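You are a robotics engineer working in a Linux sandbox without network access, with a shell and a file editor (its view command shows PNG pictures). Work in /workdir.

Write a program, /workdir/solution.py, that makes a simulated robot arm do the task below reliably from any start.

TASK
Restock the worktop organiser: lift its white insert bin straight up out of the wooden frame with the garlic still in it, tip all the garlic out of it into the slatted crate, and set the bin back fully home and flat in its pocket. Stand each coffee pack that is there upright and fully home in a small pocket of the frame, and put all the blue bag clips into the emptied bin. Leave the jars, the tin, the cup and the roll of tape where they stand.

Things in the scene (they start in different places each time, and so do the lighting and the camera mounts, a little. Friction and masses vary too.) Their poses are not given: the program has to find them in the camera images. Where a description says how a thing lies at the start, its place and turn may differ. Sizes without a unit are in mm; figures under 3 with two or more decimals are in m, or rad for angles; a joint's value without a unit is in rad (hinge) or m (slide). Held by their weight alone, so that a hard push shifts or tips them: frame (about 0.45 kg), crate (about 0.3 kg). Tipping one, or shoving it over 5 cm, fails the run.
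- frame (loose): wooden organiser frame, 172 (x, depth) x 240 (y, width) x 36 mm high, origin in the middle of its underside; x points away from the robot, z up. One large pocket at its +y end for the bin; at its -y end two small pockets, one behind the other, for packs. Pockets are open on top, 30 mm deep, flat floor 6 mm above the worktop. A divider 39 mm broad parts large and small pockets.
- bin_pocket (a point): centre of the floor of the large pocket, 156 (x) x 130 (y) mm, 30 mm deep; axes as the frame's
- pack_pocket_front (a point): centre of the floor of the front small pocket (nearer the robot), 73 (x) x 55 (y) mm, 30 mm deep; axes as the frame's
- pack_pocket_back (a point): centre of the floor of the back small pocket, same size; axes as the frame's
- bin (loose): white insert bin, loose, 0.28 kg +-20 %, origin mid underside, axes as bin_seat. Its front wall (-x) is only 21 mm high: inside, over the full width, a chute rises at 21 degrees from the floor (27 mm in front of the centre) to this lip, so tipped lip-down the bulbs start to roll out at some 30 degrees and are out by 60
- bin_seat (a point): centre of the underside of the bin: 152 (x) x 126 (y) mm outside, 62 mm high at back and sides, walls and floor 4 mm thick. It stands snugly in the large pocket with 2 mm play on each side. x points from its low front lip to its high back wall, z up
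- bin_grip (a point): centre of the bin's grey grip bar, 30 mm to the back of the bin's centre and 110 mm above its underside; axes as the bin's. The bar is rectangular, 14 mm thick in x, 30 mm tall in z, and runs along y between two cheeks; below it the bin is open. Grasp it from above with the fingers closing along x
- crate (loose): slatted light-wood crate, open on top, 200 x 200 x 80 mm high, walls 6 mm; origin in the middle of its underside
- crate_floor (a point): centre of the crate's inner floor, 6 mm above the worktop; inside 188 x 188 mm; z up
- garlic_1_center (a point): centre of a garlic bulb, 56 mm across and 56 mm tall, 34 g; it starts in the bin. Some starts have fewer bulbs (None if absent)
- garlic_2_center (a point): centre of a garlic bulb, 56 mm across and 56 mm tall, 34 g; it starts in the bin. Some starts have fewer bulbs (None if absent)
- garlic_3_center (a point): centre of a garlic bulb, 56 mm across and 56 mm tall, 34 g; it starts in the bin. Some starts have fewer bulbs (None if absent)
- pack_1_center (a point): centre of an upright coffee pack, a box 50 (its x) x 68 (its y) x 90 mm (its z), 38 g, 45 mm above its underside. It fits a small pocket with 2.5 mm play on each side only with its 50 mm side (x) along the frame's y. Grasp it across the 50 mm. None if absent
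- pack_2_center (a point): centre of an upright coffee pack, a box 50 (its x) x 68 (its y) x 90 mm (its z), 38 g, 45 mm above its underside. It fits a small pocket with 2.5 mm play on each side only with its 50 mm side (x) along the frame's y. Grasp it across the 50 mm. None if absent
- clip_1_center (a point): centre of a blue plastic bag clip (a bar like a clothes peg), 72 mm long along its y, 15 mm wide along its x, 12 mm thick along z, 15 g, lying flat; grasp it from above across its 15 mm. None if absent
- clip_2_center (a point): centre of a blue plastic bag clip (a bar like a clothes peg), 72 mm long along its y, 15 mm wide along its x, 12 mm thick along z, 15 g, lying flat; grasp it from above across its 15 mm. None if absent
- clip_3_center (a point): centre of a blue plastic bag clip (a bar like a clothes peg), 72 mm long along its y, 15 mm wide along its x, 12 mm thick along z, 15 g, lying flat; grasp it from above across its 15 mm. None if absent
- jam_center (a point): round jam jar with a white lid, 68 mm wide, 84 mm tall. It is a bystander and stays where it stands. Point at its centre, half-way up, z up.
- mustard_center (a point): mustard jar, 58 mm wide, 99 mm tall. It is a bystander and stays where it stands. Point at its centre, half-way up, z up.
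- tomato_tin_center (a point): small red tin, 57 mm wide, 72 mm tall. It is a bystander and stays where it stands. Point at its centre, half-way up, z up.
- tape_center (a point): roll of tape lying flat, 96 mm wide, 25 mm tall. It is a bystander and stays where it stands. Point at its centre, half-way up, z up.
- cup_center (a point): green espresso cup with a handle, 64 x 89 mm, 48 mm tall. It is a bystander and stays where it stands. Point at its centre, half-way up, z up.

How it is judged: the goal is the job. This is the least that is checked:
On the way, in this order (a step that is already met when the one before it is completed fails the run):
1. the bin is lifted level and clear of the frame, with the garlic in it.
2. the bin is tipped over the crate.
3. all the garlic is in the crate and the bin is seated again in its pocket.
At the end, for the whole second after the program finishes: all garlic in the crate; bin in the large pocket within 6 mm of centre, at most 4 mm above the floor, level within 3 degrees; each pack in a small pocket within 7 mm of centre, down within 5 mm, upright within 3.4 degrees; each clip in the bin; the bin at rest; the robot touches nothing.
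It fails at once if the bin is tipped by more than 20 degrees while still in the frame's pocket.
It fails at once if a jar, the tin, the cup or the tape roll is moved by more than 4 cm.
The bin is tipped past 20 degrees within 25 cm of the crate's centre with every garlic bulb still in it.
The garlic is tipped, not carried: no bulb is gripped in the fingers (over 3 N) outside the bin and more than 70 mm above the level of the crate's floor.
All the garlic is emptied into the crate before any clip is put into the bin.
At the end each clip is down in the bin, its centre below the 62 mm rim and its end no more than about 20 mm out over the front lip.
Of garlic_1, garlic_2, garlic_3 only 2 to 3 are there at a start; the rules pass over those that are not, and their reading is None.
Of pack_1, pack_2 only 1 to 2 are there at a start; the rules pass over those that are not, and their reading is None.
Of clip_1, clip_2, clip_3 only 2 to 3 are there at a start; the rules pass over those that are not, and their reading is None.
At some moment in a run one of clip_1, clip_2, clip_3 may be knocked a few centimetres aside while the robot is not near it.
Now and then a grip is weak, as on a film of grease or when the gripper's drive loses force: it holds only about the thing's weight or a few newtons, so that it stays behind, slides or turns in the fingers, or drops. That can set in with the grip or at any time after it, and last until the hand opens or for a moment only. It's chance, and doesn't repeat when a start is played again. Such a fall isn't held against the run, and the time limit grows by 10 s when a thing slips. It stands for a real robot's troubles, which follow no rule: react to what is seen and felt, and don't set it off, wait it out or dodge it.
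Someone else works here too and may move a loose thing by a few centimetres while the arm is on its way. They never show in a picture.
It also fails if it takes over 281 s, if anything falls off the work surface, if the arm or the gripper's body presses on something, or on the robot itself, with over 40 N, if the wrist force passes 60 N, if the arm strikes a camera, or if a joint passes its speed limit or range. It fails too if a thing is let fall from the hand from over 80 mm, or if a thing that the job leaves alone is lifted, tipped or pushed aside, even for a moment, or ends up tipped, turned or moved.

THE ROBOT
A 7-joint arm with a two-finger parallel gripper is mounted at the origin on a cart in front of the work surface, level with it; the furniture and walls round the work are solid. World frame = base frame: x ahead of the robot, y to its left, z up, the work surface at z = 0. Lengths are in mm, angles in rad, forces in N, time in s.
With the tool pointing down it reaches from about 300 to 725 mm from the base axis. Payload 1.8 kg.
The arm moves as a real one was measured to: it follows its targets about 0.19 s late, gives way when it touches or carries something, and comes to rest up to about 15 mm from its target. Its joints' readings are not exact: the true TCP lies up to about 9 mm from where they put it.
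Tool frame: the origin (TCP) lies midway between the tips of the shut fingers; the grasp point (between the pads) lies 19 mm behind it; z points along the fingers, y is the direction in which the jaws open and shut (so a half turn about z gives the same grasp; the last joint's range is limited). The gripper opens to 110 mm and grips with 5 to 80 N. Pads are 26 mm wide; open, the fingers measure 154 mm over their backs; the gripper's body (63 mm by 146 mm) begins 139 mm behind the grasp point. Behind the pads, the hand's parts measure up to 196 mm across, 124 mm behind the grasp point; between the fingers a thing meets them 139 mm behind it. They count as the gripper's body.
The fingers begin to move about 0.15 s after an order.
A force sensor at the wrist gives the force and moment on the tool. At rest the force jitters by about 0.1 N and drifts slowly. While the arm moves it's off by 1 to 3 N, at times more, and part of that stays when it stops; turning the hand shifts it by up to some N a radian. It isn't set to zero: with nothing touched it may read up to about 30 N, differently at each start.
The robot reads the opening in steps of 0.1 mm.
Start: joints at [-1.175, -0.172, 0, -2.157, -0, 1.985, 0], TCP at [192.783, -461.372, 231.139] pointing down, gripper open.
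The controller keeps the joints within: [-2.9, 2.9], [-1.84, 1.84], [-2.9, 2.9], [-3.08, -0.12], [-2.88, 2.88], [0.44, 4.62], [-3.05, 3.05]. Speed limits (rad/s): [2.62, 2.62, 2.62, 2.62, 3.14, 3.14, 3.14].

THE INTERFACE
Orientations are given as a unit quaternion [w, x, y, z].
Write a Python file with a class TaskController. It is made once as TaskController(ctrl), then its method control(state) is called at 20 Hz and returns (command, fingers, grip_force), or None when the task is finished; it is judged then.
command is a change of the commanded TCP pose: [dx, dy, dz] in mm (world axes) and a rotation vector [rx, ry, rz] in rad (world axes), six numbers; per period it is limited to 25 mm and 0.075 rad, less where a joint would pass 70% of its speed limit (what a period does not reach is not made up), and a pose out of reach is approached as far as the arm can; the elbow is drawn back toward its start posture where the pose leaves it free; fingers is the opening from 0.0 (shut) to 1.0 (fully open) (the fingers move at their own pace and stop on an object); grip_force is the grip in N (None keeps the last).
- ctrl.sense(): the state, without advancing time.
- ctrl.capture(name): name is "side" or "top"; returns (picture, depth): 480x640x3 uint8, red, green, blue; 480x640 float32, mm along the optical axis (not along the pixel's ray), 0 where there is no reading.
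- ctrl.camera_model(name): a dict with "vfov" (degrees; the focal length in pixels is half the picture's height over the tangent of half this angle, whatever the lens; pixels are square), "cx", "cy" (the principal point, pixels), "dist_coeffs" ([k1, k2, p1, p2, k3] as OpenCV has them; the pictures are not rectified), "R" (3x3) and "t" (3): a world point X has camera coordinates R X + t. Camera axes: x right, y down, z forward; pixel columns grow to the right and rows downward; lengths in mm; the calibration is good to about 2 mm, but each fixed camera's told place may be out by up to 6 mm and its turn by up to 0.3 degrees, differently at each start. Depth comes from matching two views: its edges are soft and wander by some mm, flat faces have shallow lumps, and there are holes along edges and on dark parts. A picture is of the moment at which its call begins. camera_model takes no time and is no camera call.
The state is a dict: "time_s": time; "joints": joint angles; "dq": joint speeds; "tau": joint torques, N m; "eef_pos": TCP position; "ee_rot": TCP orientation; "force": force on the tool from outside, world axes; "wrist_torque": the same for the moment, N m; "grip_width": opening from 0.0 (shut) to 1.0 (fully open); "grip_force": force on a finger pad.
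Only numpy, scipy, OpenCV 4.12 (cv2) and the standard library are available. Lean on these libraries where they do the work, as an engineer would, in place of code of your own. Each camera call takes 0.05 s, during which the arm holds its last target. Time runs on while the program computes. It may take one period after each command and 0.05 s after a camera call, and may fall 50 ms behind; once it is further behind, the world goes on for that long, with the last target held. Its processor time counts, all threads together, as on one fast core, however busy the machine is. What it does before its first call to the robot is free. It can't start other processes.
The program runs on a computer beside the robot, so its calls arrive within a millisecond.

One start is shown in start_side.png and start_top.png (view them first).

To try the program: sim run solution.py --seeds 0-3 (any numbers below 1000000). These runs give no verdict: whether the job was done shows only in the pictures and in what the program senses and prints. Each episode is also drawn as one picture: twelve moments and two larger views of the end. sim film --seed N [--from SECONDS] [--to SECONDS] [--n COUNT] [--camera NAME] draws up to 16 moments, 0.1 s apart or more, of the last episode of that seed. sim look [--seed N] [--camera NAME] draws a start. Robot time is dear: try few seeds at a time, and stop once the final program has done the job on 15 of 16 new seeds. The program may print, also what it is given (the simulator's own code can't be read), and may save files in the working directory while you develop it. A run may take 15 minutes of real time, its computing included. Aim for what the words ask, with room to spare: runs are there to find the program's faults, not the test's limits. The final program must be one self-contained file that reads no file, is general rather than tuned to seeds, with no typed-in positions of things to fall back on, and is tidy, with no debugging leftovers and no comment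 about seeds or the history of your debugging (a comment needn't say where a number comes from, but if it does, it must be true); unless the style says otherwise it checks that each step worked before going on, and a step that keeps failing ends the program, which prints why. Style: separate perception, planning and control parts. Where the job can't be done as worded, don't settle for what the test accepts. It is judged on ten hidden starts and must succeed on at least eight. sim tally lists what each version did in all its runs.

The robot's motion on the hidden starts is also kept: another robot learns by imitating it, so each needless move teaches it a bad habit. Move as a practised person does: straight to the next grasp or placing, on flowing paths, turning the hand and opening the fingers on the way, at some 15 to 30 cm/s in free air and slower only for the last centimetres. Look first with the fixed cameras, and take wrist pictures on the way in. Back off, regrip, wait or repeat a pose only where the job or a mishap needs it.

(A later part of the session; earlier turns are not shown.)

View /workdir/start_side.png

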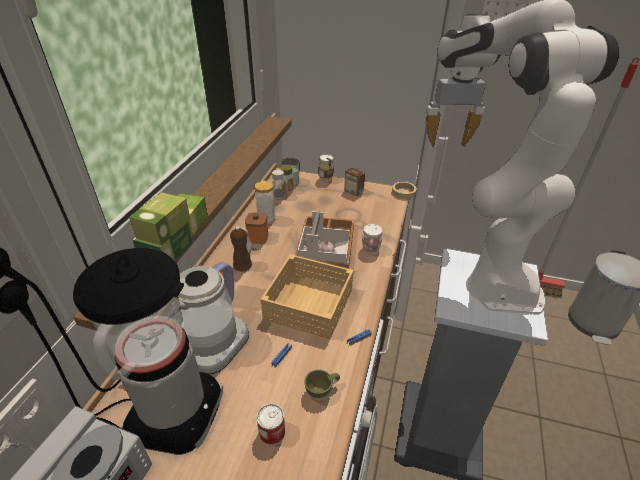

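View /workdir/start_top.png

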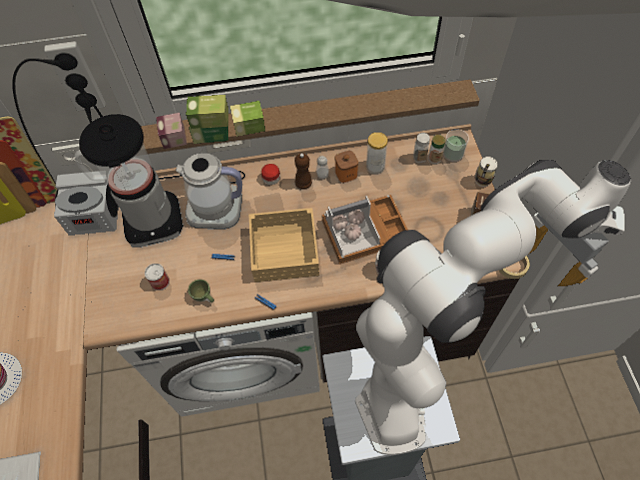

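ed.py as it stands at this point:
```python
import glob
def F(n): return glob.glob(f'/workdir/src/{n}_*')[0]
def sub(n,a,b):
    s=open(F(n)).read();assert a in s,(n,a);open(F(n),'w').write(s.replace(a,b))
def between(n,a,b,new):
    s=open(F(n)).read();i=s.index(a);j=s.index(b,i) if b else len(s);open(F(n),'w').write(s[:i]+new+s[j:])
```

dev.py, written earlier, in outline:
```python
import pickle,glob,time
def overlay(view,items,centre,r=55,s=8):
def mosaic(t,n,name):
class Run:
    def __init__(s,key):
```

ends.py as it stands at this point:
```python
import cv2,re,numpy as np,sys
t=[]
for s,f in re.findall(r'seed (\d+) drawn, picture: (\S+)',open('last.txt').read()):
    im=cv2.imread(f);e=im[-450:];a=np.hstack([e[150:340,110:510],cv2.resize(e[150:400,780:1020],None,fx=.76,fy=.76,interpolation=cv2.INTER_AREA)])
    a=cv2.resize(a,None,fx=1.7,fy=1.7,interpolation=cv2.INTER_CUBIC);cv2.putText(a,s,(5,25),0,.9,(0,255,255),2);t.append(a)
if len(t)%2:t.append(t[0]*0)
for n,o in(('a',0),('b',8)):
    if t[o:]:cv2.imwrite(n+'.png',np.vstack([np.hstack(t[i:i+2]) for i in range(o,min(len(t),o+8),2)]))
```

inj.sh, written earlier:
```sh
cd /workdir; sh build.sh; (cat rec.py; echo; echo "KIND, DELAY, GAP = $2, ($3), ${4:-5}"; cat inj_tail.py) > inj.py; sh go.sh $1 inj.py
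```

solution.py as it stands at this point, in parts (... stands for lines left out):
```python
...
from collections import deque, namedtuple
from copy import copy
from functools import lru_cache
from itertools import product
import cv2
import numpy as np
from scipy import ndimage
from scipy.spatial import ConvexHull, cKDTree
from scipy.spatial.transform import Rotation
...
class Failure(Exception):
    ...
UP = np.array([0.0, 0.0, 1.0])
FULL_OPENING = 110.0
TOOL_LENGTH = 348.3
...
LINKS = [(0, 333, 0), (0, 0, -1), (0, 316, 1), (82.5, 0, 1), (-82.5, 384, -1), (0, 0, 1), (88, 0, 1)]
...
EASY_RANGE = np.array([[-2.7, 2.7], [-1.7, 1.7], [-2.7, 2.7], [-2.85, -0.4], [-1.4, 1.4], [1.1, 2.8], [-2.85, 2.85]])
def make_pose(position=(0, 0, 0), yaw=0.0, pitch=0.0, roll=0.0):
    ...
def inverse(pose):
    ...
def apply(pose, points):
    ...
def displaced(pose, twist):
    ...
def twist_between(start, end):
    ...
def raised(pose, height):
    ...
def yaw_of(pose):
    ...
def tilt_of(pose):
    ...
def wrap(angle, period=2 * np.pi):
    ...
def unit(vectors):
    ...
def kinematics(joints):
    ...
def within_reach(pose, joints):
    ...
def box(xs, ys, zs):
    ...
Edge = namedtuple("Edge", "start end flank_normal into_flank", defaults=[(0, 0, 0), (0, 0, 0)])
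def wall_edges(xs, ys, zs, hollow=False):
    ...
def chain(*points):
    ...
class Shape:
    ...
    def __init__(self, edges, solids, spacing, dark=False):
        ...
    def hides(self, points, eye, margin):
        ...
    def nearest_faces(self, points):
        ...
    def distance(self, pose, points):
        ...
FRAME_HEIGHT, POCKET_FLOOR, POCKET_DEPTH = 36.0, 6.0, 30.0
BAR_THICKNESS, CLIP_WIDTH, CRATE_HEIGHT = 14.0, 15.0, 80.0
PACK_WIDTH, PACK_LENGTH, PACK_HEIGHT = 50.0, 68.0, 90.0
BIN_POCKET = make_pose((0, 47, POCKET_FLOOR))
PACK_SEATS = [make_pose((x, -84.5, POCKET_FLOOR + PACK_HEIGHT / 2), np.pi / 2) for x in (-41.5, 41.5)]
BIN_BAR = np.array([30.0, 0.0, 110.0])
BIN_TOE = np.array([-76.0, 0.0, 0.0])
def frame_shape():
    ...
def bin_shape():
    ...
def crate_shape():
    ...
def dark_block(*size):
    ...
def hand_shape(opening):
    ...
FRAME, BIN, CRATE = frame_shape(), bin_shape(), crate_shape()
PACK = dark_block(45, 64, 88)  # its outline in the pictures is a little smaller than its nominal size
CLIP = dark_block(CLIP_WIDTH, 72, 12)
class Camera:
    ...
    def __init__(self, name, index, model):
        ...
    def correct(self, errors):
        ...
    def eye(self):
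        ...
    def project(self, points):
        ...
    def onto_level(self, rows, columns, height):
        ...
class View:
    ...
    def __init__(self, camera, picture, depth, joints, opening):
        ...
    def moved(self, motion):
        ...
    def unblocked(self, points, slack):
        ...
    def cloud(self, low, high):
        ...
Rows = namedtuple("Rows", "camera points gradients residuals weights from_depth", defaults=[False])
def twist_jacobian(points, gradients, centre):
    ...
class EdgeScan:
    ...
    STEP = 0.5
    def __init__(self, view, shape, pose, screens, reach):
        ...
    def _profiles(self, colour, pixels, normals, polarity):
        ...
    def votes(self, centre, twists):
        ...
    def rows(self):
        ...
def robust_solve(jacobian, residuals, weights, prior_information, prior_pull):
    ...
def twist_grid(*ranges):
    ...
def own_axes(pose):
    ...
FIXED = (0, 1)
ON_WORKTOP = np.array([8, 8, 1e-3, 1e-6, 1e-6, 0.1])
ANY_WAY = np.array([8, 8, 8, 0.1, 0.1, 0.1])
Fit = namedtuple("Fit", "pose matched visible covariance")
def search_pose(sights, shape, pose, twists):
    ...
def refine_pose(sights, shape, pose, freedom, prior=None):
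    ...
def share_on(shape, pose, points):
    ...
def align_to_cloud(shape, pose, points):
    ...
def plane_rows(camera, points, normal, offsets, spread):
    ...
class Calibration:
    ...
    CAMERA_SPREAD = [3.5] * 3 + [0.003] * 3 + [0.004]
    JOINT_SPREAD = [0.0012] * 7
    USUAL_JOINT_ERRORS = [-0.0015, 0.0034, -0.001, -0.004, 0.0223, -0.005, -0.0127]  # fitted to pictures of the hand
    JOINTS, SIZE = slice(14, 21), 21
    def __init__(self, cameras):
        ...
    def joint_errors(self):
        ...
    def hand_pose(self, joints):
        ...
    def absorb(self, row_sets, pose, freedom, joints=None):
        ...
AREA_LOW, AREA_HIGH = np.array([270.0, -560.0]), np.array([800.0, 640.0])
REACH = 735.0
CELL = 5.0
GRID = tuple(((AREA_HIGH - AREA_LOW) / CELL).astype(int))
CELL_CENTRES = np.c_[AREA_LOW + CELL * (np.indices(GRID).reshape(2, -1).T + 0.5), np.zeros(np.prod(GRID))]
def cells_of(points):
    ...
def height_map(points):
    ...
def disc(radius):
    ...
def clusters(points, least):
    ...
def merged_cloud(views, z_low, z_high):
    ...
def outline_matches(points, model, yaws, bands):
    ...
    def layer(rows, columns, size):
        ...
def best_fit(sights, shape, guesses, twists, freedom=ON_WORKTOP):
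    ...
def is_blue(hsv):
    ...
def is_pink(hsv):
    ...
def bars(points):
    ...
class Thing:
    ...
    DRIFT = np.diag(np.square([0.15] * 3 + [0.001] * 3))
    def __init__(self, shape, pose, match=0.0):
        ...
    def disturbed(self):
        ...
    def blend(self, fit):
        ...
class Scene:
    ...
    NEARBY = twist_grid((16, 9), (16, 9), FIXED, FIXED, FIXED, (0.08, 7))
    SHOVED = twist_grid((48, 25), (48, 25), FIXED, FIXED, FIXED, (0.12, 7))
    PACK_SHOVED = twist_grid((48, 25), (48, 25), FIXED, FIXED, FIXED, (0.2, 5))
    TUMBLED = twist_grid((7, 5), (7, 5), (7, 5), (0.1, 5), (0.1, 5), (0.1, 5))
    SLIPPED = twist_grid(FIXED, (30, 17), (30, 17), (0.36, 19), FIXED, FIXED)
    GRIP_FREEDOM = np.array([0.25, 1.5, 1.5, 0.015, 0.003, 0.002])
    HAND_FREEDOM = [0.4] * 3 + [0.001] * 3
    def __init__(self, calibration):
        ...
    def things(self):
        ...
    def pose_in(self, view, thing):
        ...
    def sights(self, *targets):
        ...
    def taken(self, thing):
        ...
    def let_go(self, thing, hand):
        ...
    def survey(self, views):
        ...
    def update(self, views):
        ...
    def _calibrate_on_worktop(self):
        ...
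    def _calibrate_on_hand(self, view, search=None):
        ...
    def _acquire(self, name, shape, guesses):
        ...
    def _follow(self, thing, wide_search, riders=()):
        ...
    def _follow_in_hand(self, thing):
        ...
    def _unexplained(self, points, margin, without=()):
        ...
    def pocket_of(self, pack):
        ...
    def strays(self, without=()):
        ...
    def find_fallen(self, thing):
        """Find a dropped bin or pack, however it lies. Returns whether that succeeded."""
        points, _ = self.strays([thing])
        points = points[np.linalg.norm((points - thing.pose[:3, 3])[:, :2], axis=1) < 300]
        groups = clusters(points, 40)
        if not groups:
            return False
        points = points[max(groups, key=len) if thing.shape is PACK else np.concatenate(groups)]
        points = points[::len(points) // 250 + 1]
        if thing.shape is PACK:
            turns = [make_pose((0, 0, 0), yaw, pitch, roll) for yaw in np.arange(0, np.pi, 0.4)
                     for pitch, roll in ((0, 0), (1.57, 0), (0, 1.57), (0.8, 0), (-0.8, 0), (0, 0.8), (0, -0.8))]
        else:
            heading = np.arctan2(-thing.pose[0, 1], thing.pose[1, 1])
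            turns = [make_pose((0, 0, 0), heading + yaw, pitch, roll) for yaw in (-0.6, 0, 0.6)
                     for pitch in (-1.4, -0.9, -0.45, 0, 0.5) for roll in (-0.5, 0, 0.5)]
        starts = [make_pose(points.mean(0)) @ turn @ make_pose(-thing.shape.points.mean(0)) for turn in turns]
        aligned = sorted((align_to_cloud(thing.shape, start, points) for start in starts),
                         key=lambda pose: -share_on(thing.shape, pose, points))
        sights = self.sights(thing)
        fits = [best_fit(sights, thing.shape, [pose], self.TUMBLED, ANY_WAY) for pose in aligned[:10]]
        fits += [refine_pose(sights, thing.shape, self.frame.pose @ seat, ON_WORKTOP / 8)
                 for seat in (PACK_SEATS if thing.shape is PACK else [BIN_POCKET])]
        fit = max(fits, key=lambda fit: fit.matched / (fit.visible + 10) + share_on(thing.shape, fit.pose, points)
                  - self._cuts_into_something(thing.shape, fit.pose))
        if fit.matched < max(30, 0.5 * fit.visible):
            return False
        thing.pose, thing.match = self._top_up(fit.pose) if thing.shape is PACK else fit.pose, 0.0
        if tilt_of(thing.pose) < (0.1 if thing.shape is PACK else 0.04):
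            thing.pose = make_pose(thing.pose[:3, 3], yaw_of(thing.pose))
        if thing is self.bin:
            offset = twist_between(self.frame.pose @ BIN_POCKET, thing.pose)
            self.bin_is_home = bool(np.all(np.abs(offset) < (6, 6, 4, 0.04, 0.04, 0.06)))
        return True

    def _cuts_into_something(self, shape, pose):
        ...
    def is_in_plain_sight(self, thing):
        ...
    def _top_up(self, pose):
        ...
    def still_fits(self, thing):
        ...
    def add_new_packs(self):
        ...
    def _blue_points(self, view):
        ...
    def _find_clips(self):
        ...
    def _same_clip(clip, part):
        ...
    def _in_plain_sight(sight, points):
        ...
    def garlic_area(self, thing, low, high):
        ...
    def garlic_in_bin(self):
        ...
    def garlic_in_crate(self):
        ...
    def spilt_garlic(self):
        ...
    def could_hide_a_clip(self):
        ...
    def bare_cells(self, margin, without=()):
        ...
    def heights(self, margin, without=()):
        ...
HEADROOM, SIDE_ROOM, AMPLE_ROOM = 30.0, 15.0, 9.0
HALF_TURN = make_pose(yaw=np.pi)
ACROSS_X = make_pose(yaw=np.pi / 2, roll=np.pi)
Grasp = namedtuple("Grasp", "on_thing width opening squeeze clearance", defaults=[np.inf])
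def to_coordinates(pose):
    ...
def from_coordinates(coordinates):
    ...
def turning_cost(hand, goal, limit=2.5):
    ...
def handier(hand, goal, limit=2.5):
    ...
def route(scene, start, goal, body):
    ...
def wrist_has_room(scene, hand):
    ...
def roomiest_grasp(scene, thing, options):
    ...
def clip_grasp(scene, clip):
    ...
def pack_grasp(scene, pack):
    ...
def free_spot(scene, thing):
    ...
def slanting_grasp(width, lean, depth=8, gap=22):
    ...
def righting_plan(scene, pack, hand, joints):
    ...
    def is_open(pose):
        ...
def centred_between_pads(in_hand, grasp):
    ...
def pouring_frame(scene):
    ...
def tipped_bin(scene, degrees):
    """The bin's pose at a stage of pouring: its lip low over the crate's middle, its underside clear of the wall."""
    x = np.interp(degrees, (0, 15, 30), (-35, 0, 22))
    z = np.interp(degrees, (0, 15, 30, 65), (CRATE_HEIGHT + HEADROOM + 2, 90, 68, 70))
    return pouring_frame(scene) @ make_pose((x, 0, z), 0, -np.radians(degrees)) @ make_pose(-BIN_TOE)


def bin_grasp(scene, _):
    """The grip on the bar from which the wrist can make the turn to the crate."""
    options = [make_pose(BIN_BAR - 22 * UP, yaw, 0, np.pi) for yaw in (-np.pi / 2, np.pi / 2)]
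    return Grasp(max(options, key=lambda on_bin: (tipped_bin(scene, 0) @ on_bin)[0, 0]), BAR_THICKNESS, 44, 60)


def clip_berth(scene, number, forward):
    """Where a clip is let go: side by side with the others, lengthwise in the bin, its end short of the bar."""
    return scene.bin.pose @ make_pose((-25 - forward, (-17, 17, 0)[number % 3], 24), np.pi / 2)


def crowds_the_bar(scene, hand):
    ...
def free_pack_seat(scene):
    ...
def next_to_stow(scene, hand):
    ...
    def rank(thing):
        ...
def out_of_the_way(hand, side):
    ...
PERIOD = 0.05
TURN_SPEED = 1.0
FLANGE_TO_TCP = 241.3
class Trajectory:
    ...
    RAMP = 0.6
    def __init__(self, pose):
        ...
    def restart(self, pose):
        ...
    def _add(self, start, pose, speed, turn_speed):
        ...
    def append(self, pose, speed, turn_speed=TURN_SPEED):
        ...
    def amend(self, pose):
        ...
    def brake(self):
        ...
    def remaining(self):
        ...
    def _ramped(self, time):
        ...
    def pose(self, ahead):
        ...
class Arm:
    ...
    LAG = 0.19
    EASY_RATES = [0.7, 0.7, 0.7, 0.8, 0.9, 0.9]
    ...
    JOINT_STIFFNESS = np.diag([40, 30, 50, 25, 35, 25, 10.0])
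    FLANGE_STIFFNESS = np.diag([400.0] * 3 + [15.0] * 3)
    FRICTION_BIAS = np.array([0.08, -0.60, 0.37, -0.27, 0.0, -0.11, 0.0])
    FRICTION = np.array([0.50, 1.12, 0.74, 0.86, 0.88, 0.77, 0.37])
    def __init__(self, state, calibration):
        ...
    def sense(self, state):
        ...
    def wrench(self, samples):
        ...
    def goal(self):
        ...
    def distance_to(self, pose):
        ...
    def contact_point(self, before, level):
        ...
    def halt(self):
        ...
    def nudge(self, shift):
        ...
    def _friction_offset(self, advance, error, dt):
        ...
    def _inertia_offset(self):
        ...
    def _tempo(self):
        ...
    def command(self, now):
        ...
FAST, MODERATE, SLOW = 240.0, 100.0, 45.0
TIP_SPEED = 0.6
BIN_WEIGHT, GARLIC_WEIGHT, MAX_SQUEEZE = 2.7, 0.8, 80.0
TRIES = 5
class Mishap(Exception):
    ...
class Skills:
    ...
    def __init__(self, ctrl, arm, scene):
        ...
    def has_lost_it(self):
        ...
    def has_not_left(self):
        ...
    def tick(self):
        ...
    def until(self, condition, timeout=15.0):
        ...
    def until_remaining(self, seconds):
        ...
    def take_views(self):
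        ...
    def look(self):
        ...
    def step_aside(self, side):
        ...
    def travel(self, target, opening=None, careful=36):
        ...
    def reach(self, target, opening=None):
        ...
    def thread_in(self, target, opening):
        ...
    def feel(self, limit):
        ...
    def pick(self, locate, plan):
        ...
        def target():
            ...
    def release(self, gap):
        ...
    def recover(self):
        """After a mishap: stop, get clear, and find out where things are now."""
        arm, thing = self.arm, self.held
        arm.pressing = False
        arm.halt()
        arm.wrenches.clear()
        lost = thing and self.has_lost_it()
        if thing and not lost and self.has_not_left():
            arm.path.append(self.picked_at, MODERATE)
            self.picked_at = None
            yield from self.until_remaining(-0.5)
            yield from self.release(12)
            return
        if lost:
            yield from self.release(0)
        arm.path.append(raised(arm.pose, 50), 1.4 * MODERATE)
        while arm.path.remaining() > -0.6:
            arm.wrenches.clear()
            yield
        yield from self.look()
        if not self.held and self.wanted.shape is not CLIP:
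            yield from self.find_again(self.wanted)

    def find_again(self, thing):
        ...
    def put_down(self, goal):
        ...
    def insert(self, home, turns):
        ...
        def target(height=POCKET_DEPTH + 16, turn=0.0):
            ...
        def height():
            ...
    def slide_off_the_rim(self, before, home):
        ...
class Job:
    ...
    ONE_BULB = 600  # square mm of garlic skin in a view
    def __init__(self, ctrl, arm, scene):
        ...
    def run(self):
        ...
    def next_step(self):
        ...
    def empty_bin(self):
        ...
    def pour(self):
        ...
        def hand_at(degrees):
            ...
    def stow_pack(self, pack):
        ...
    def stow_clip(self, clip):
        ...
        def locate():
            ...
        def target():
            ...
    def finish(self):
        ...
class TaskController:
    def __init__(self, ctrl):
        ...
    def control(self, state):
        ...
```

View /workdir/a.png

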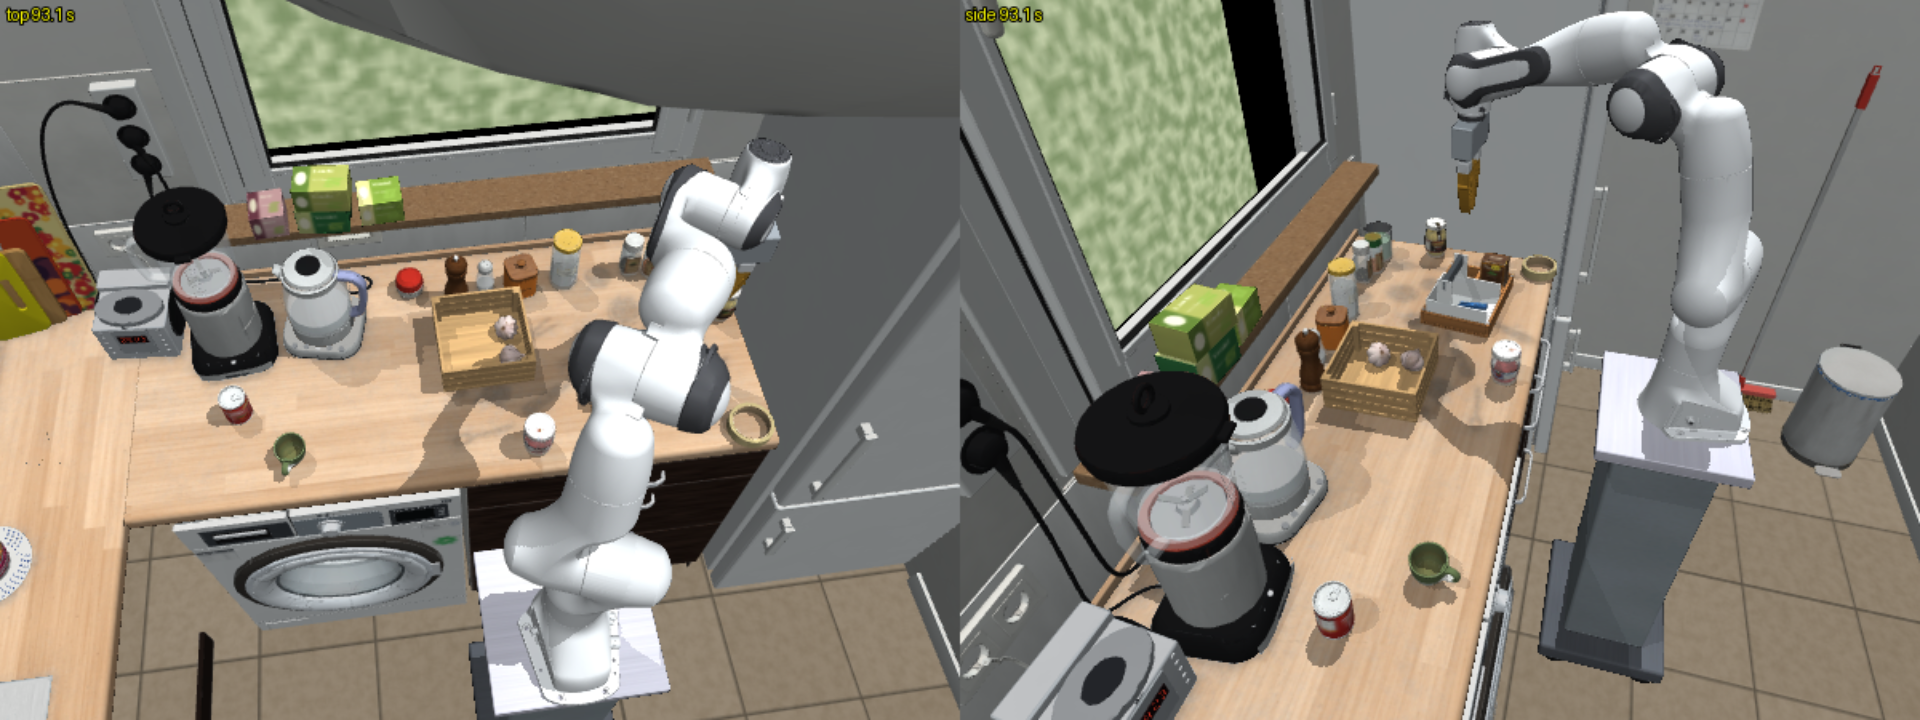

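```bash
cd /workdir && python - <<'E'
from ed import *
sub(6,"""            yield from self.release(12)
""","""            yield from self.release(12)
            if thing.shape is CLIP:
                self.scene.clips.append(thing)
""")
sub(3,"for yaw in (-0.6, 0, 0.6)\n","for yaw in (-1.2, -0.6, 0, 0.6, 1.2)\n")
E
cat > t6.py <<'E'
from dev import *
import sys
r=Run('15941');s0=r.scene(0);sv=Scene(r.cal);t=time.time();sv.survey(s0.views);print(time.time()-t);T=[]
for k in range(len(r.times)-5,len(r.times),2):
    sc=r.scene(k);sc.fixtures=sv.fixtures;t=time.time();print(sc.find_fallen(sc.bin),time.time()-t,sc.bin.pose[:3,3],len(sc.strays([sc.bin])[0]))
    T+=[overlay(v,[(BIN,sc.bin.pose)],sc.bin.pose[:3,3],50,5) for v in sc.views]
mosaic(T,3,'a.png')
r=Run('16216');s0=r.scene(0);cal=Calibration(r.cams);[c.correct(np.zeros(7)) for c in r.cams];sv=Scene(cal);sv.survey(s0.views);print(sv.frame.pose[:3,3])
E
python t6.py
```

View /workdir/a.png

```text
0.42215561866760254
False 0.6443996429443359 [ 561.54 -226.58  120.74] 1595
False 0.5853099822998047 [ 561.54 -226.58  120.74] 2106
True 0.586946964263916 [ 606.03 -187.55   93.42] 1915
[ 517.11 -232.9    -0.  ]
```

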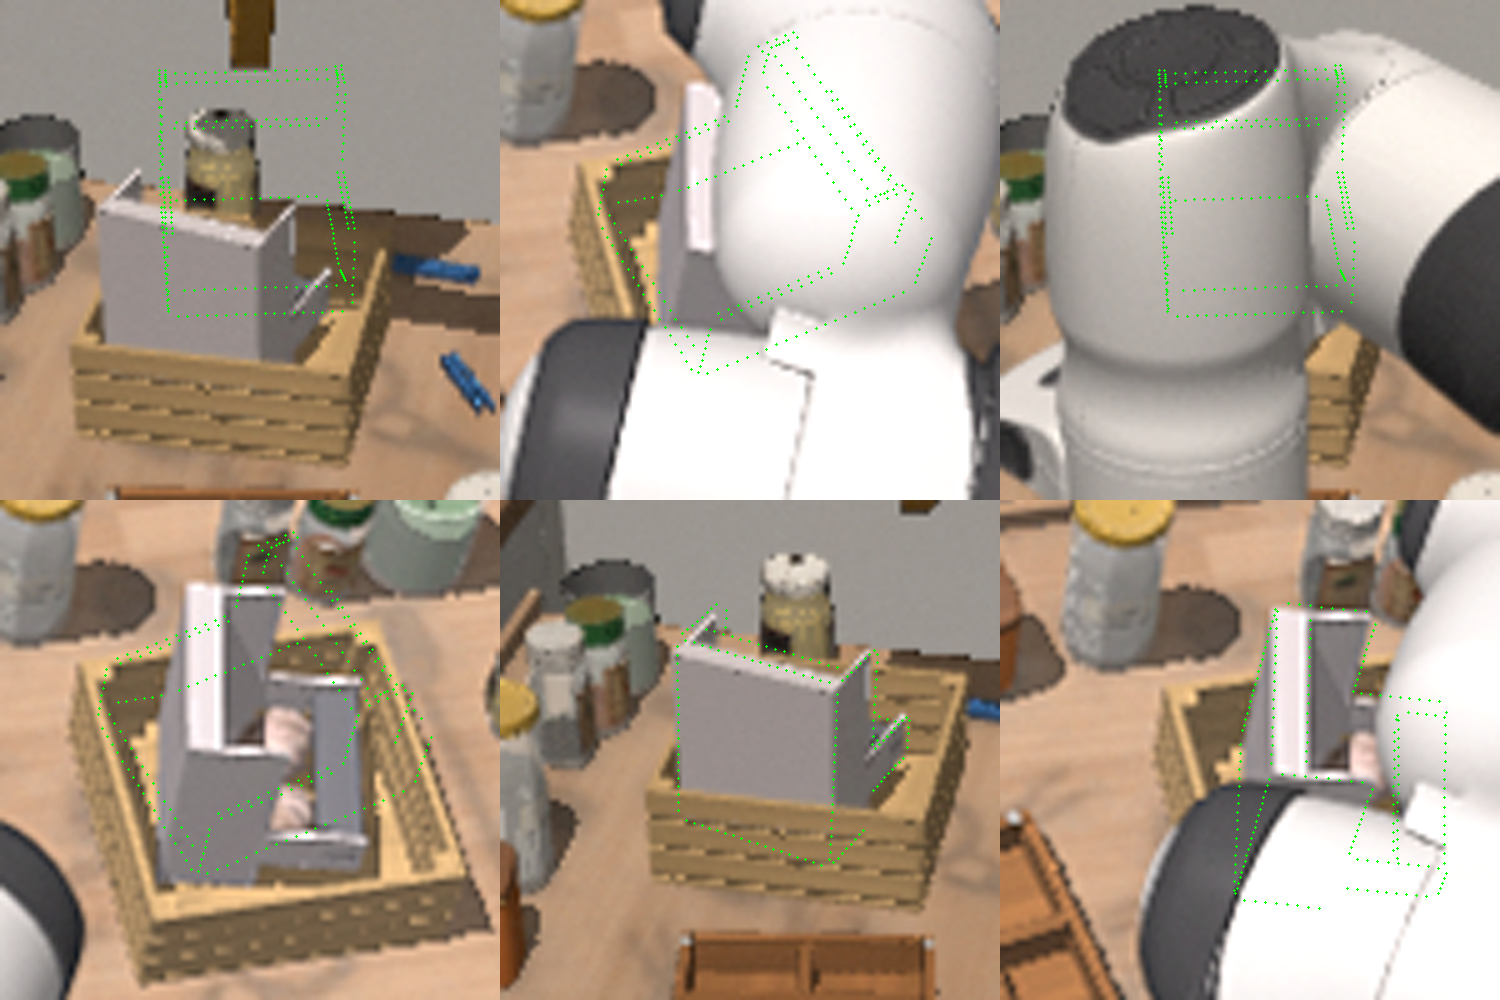

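```bash
cd /workdir && python - <<'E'
from ed import *
between(4,"def bin_grasp","def clip_berth",'''def bin_grasp(scene, insert):
    """The grip on the bar from which the wrist can make the turn to the crate."""
    options = [make_pose(BIN_BAR - 22 * UP, yaw, 0, np.pi) for yaw in (-np.pi / 2, np.pi / 2)]
    on_bin = max(options, key=lambda option: (tipped_bin(scene, 0) @ option)[0, 0])
    if tilt_of(insert.pose) > 1.25 or not wrist_has_room(scene, insert.pose @ on_bin):
        raise Failure("the bin has fallen so that its bar cannot be gripped")
    return Grasp(on_bin, BAR_THICKNESS, 44, 60)


''')
E
rm data/r*;  sh inj.sh 53-60 CLIP 0.6,3.2 | grep -v 'bin w\|pack w'; python ends.py
```

View /workdir/a.png

```text
seed 53: ran (77.98 s, 0.93 s of it while the program computed)
  {'wrist_N': 7.24, 'joint_speed': 0.54}; upsets: ['clip_3 knocked at 46.1 s']
  printed:
    Mishap at 4.9 s: the grip gave way
    DBG contact [-0.7 -0.2] [0.5 0.7 4.6] [ 581.7 -123.3  119.1]
    DBG contact [-0.8  0. ] [-0.8 -0.3  2.1] [ 583.3 -121.2  118.1]
    DBG contact [1.6 0.5] [-0.8 -0.4  6.3] [ 619.  -248.1   94.4]
      41.4 got clip w11.9 at [ 416.  -364.1    2.5] frame [ 559.9 -173.9] rel [-173.8 -162.4    6. ] m1.00
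    Mishap at 41.5 s: the grip gave way
      42.1 put clip w12.7 at [ 416.2 -363.8    2.5] frame [ 559.9 -173.9] rel [-174.  -162.5    6. ] m1.00
      42.6 got clip w12.0 at [ 415.7 -364.1    2.3] frame [ 559.9 -173.9] rel [-174.  -162.5    6. ] m1.00
      INJECT 43.5 (+2.1) [ 435.5 -327.6   65.3]
    Mishap at 44.3 s: it slipped out of the fingers
      44.3 put clip w3.0 at [ 507.8 -189.8  152.5] frame [ 559.7 -173.9] rel [-54.2  -6.7 156.2] m1.00
      50.8 got clip w11.7 at [ 436.  -243.9    1.8] frame [ 559.7 -174. ] rel [-131.8  -76.3    6. ] m1.00
      55.0 put clip w11.8 at [ 502.7 -153.1   25.9] frame [ 559.7 -173.9] rel [-24.2  30.1  30. ] m1.00
      59.7 got clip w12.1 at [397.3 286.9   1.5] frame [ 559.8 -173.7] rel [-81.4 482.3   6. ] m1.00
      64.5 put clip w14.3 at [ 524.6 -115.2   24.6] frame [ 559.9 -173.8] rel [-25.2  63.7  29.1] m1.00
      69.5 got clip w12.0 at [365.  409.9   2.2] frame [ 560.  -173.6] rel [-92.  608.9   6. ] m1.00
      74.7 put clip w12.0 at [ 526.3 -132.    25.6] frame [ 559.8 -173.7] rel [-25.1  46.8  29.4] m1.00
    Done: 2 pack(s) and 3 clips put away
    key 14848
seed 54: ran (49.72 s, 0.52 s of it while the program computed)
  {'wrist_N': 7.23, 'joint_speed': 0.55}; upsets: ['crate was moved 30 mm at 9.3 s', 'clip_1 knocked at 37.9 s']
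  printed:
    Mishap at 17.7 s: the grip gave way
      28.5 got clip w12.2 at [405.4 298.6   1.6] frame [ 561.5 -224.1] rel [-140.8  527.7    6. ] m1.00
    Mishap at 28.6 s: the grip gave way
      29.2 put clip w14.4 at [405.5 298.3   1.8] frame [ 561.5 -224.1] rel [-139.7  527.     6.3] m1.00
      INJECT 29.6 (+1.1) [405.3 298.1   1.5]
      29.7 got clip w12.2 at [405.  299.    1.4] frame [ 561.5 -224.1] rel [-139.7  527.     6.3] m1.00
    Mishap at 29.8 s: the grip gave way
      30.4 put clip w13.8 at [404.4 299.3   0.9] frame [ 561.5 -224.1] rel [-140.8  527.6    5.7] m1.00
      30.9 got clip w12.2 at [405.5 298.4   1.4] frame [ 561.5 -224.1] rel [-140.8  527.6    5.7] m1.00
      36.0 put clip w12.2 at [ 535.7 -192.7   25. ] frame [ 561.5 -223.9] rel [-24.8  32.   29.3] m1.00
      41.2 got clip w12.0 at [492.9 409.3   2.9] frame [ 561.5 -223.9] rel [-49.1 635.1   6. ] m1.00
      46.5 put clip w12.0 at [ 534.3 -159.1   26. ] frame [ 561.5 -224. ] rel [-25.   65.8  29.1] m1.00
    Done: 1 pack(s) and 2 clips put away
    key 16114
seed 55: ran (87.56 s, 2.16 s of it while the program computed)
  {'wrist_N': 10.74, 'joint_speed': 0.51}; upsets: ['crate was moved 21 mm at 7.0 s']
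  printed:
      19.3 got clip w12.7 at [ 400.8 -335.     2.3] frame [ 556.7 -110. ] rel [-131.  -241.1    6. ] m1.00
      INJECT 21.5 (+2.2) [ 489.1 -164.6  128.5]
    Mishap at 22.4 s: it slipped out of the fingers
      22.4 put clip w3.2 at [531.7 -79.4 154.9] frame [ 556.7 -109.9] rel [-27.5  27.7 158.6] m1.00
    Mishap at 26.5 s: the clip is no longer there
      33.6 got clip w12.8 at [413.4 416.8   5. ] frame [ 556.6 -110.1] rel [-197.6  508.     6. ] m1.00
      38.8 put clip w12.8 at [533.5 -77.6  29. ] frame [ 556.7 -110. ] rel [-25.7  29.7  29.7] m1.00
    It stopped 42 mm above the pocket's floor; lifting it to look again
    Mishap at 50.4 s: it does not go into its pocket
    It stopped 46 mm above the pocket's floor; lifting it to look again
    Mishap at 59.4 s: it does not go into its pocket
    It stopped 45 mm above the pocket's floor; lifting it to look again
    Mishap at 68.3 s: it does not go into its pocket
    It stopped 46 mm above the pocket's floor; lifting it to look again
    Mishap at 77.1 s: it does not go into its pocket
    It stopped 46 mm above the pocket's floor; lifting it to look again
    Mishap at 86.0 s: it does not go into its pocket
    Stopped: a step failed 5 times running: it does not go into its pocket
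    key 17009
seed 56: ran (71.56 s, 0.66 s of it while the program computed)
  {'wrist_N': 7.64, 'joint_speed': 0.52}
  printed:
    DBG contact [0.5 0.7] [-0.7 -1.   5.8] [575.7 132.1 121.6]
    DBG contact [0.1 1.1] [0.3 0.6 2.7] [575.6 130.8 121.6]
      37.9 got clip w12.7 at [ 389.6 -334.9    2.2] frame [549.   82.3] rel [-197.3 -401.1    6. ] m1.00
      INJECT 40.8 (+2.9) [518.4 105.8 153.7]
    Mishap at 41.6 s: it slipped out of the fingers
      41.6 put clip w3.2 at [522.2 108.7  92.4] frame [549.1  82.4] rel [-24.6  28.7  96.3] m1.00
      47.1 got clip w12.6 at [465.4 444.1   3.4] frame [549.1  82.5] rel [-50.2 367.    6. ] m1.00
      51.5 put clip w12.3 at [520.8 110.1  27.4] frame [549.   82.4] rel [-26.   30.2  30. ] m1.00
      55.8 got clip w11.9 at [428.4 510.3   3.6] frame [549.   82.4] rel [-80.1 436.6   6. ] m1.00
      60.3 put clip w11.8 at [516.2 143.9  27.9] frame [548.9  82.4] rel [-25.9  64.2  30.2] m1.00
    DBG look around True False
    DBG look around True False
    Stopped: a clip or a pack that should be there cannot be found
    key 16950
seed 57: ran (53.59 s, 0.74 s of it while the program computed)
  {'wrist_N': 7.47, 'joint_speed': 0.51}
  printed:
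      28.3 got clip w12.1 at [ 481.9 -363.7    2.1] frame [577.1  74.6] rel [ -75.2 -432.2    6. ] m1.00
      INJECT 30.3 (+2.0) [534.3 -83.9 143. ]
    Mishap at 31.2 s: it slipped out of the fingers
      31.2 put clip w0.4 at [562.8  93.5 161.2] frame [577.1  74.7] rel [-29.3  18.2 165.1] m1.00
      37.2 got clip w12.1 at [ 343.2 -313.7    1.6] frame [577.1  74.6] rel [-208.8 -403.9    6. ] m1.00
      42.0 put clip w12.1 at [554.8 105.4  25.1] frame [577.1  74.6] rel [-25.4  29.4  29.4] m1.00
      46.8 got clip w12.3 at [545.8   0.1  93.3] frame [577.   74.5] rel [-40.5 -73.4  96.7] m1.00
      50.3 put clip w12.3 at [569.8 138.6  26.1] frame [577.   74.5] rel [-25.6  63.5  29.5] m1.00
    Done: 1 pack(s) and 2 clips put away
    key 16590
seed 58: ran (70.54 s, 0.54 s of it while the program computed)
  {'wrist_N': 7.5, 'joint_speed': 0.53}; upsets: ['crate was moved 17 mm at 4.2 s']
  printed:
      33.6 got clip w12.1 at [395.1 185.2   1.3] frame [ 560.  -232.1] rel [-209.3  396.1    6. ] m1.00
      INJECT 34.9 (+1.3) [437.   81.9 122.2]
    Mishap at 35.7 s: it slipped out of the fingers
      35.7 put clip w3.0 at [498.6 -95.9 149.8] frame [ 560.  -232.1] rel [-76.  128.6 154.4] m1.00
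      41.6 got clip w12.0 at [409.1 356.1   2. ] frame [ 560.1 -232.1] rel [-216.4  566.8    6. ] m1.00
      46.8 put clip w12.0 at [ 538.5 -196.1   25.3] frame [ 559.9 -232.1] rel [-26.2  33.4  29.3] m1.00
      52.3 got clip w12.0 at [467.4 533.7   2.6] frame [ 559.9 -232.1] rel [-176.2  748.6    6. ] m1.00
      58.0 put clip w12.0 at [ 540.4 -162.5   26. ] frame [ 559.8 -232.2] rel [-26.4  67.1  29.3] m1.00
    DBG look around True False
    DBG look around True False
    Stopped: a clip or a pack that should be there cannot be found
    key 15201
seed 59: ran (65.75 s, 0.55 s of it while the program computed)
  {'wrist_N': 8.07, 'joint_speed': 0.52}; upsets: ['crate was moved 15 mm at 9.5 s', 'clip_3 knocked at 33.3 s']
  printed:
    DBG contact [1.1 0.1] [-2.  -0.2  7.2] [ 531.8 -292.9   93.7]
      31.6 got clip w12.6 at [ 447.1 -358.4    2.6] frame [ 574.7 -211.5] rel [-120.8 -153.2    6. ] m0.99
      INJECT 32.5 (+0.8) [ 460.4 -337.5   63.6]
    Mishap at 33.2 s: it slipped out of the fingers
      33.2 put clip w3.2 at [ 519.1 -233.9  149.7] frame [ 574.8 -211.5] rel [-54.5 -25.1 153.1] m0.99
      37.9 got clip w12.7 at [ 407.  -282.3    2. ] frame [ 574.8 -211.6] rel [-163.8  -79.4    6. ] m1.00
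      41.8 put clip w12.7 at [ 550.3 -180.8   25.2] frame [ 574.8 -211.7] rel [-25.7  29.6  29.2] m1.00
      46.8 got clip w12.6 at [535.8 363.5   3. ] frame [ 574.7 -211.6] rel [-66.1 574.7   6. ] m1.00
      51.9 put clip w12.6 at [ 551.9 -147.    26. ] frame [ 574.7 -211.7] rel [-25.8  63.6  29.1] m1.00
      57.0 got clip w12.6 at [460.1 449.9   3. ] frame [ 574.7 -211.7] rel [-146.6  657.3    6. ] m1.00
      62.5 put clip w12.6 at [ 550.4 -163.7   26. ] frame [ 574.7 -211.8] rel [-25.6  46.9  29. ] m1.00
    Done: 1 pack(s) and 3 clips put away
    key 16640
seed 60: ran (60.68 s, 0.53 s of it while the program computed)
  {'wrist_N': 7.96, 'joint_speed': 0.55}
  printed:
    DBG contact [1.4 0.6] [-1.3 -0.5  6.8] [ 564.4 -251.1   93.9]
    DBG contact [2.7 0.7] [-1.2  0.6  3.8] [ 565.1 -251.4   94.2]
      31.1 got clip w12.7 at [ 394.1 -302.7    2. ] frame [ 588.3 -161.4] rel [-218.8 -101.1    6. ] m1.00
    Mishap at 31.4 s: the grip gave way
    Mishap at 31.6 s: it slipped out of the fingers
      31.6 put clip w6.7 at [ 394.9 -302.7    8.9] frame [ 588.3 -161.4] rel [-217.7 -101.5   13. ] m1.00
      INJECT 33.5 (+2.3) [ 397.7 -302.    48.9]
      35.8 got clip w12.0 at [ 382.5 -296.6    2.2] frame [ 588.4 -161.3] rel [-228.6  -93.3    6. ] m1.00
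      39.7 put clip w12.0 at [ 558.3 -136.5   25.6] frame [ 588.5 -161.4] rel [-25.4  30.4  29.5] m1.00
      43.9 got clip w12.1 at [401.7 250.2   1.2] frame [ 588.3 -161.3] rel [-101.7  440.7    6. ] m1.00
      48.5 put clip w12.1 at [ 550.4 -102.1   24.3] frame [ 588.3 -161.3] rel [-24.9  65.4  29.1] m1.00
      52.7 got clip w12.1 at [486.6 276.3   1.9] frame [ 588.4 -161.1] rel [-14.2 449.    6. ] m1.00
      57.4 put clip w12.1 at [ 554.5 -118.5   25. ] frame [ 588.4 -161.2] rel [-25.   48.5  29.1] m1.00
    Done: 1 pack(s) and 3 clips put away
    key 15402
8 run
```

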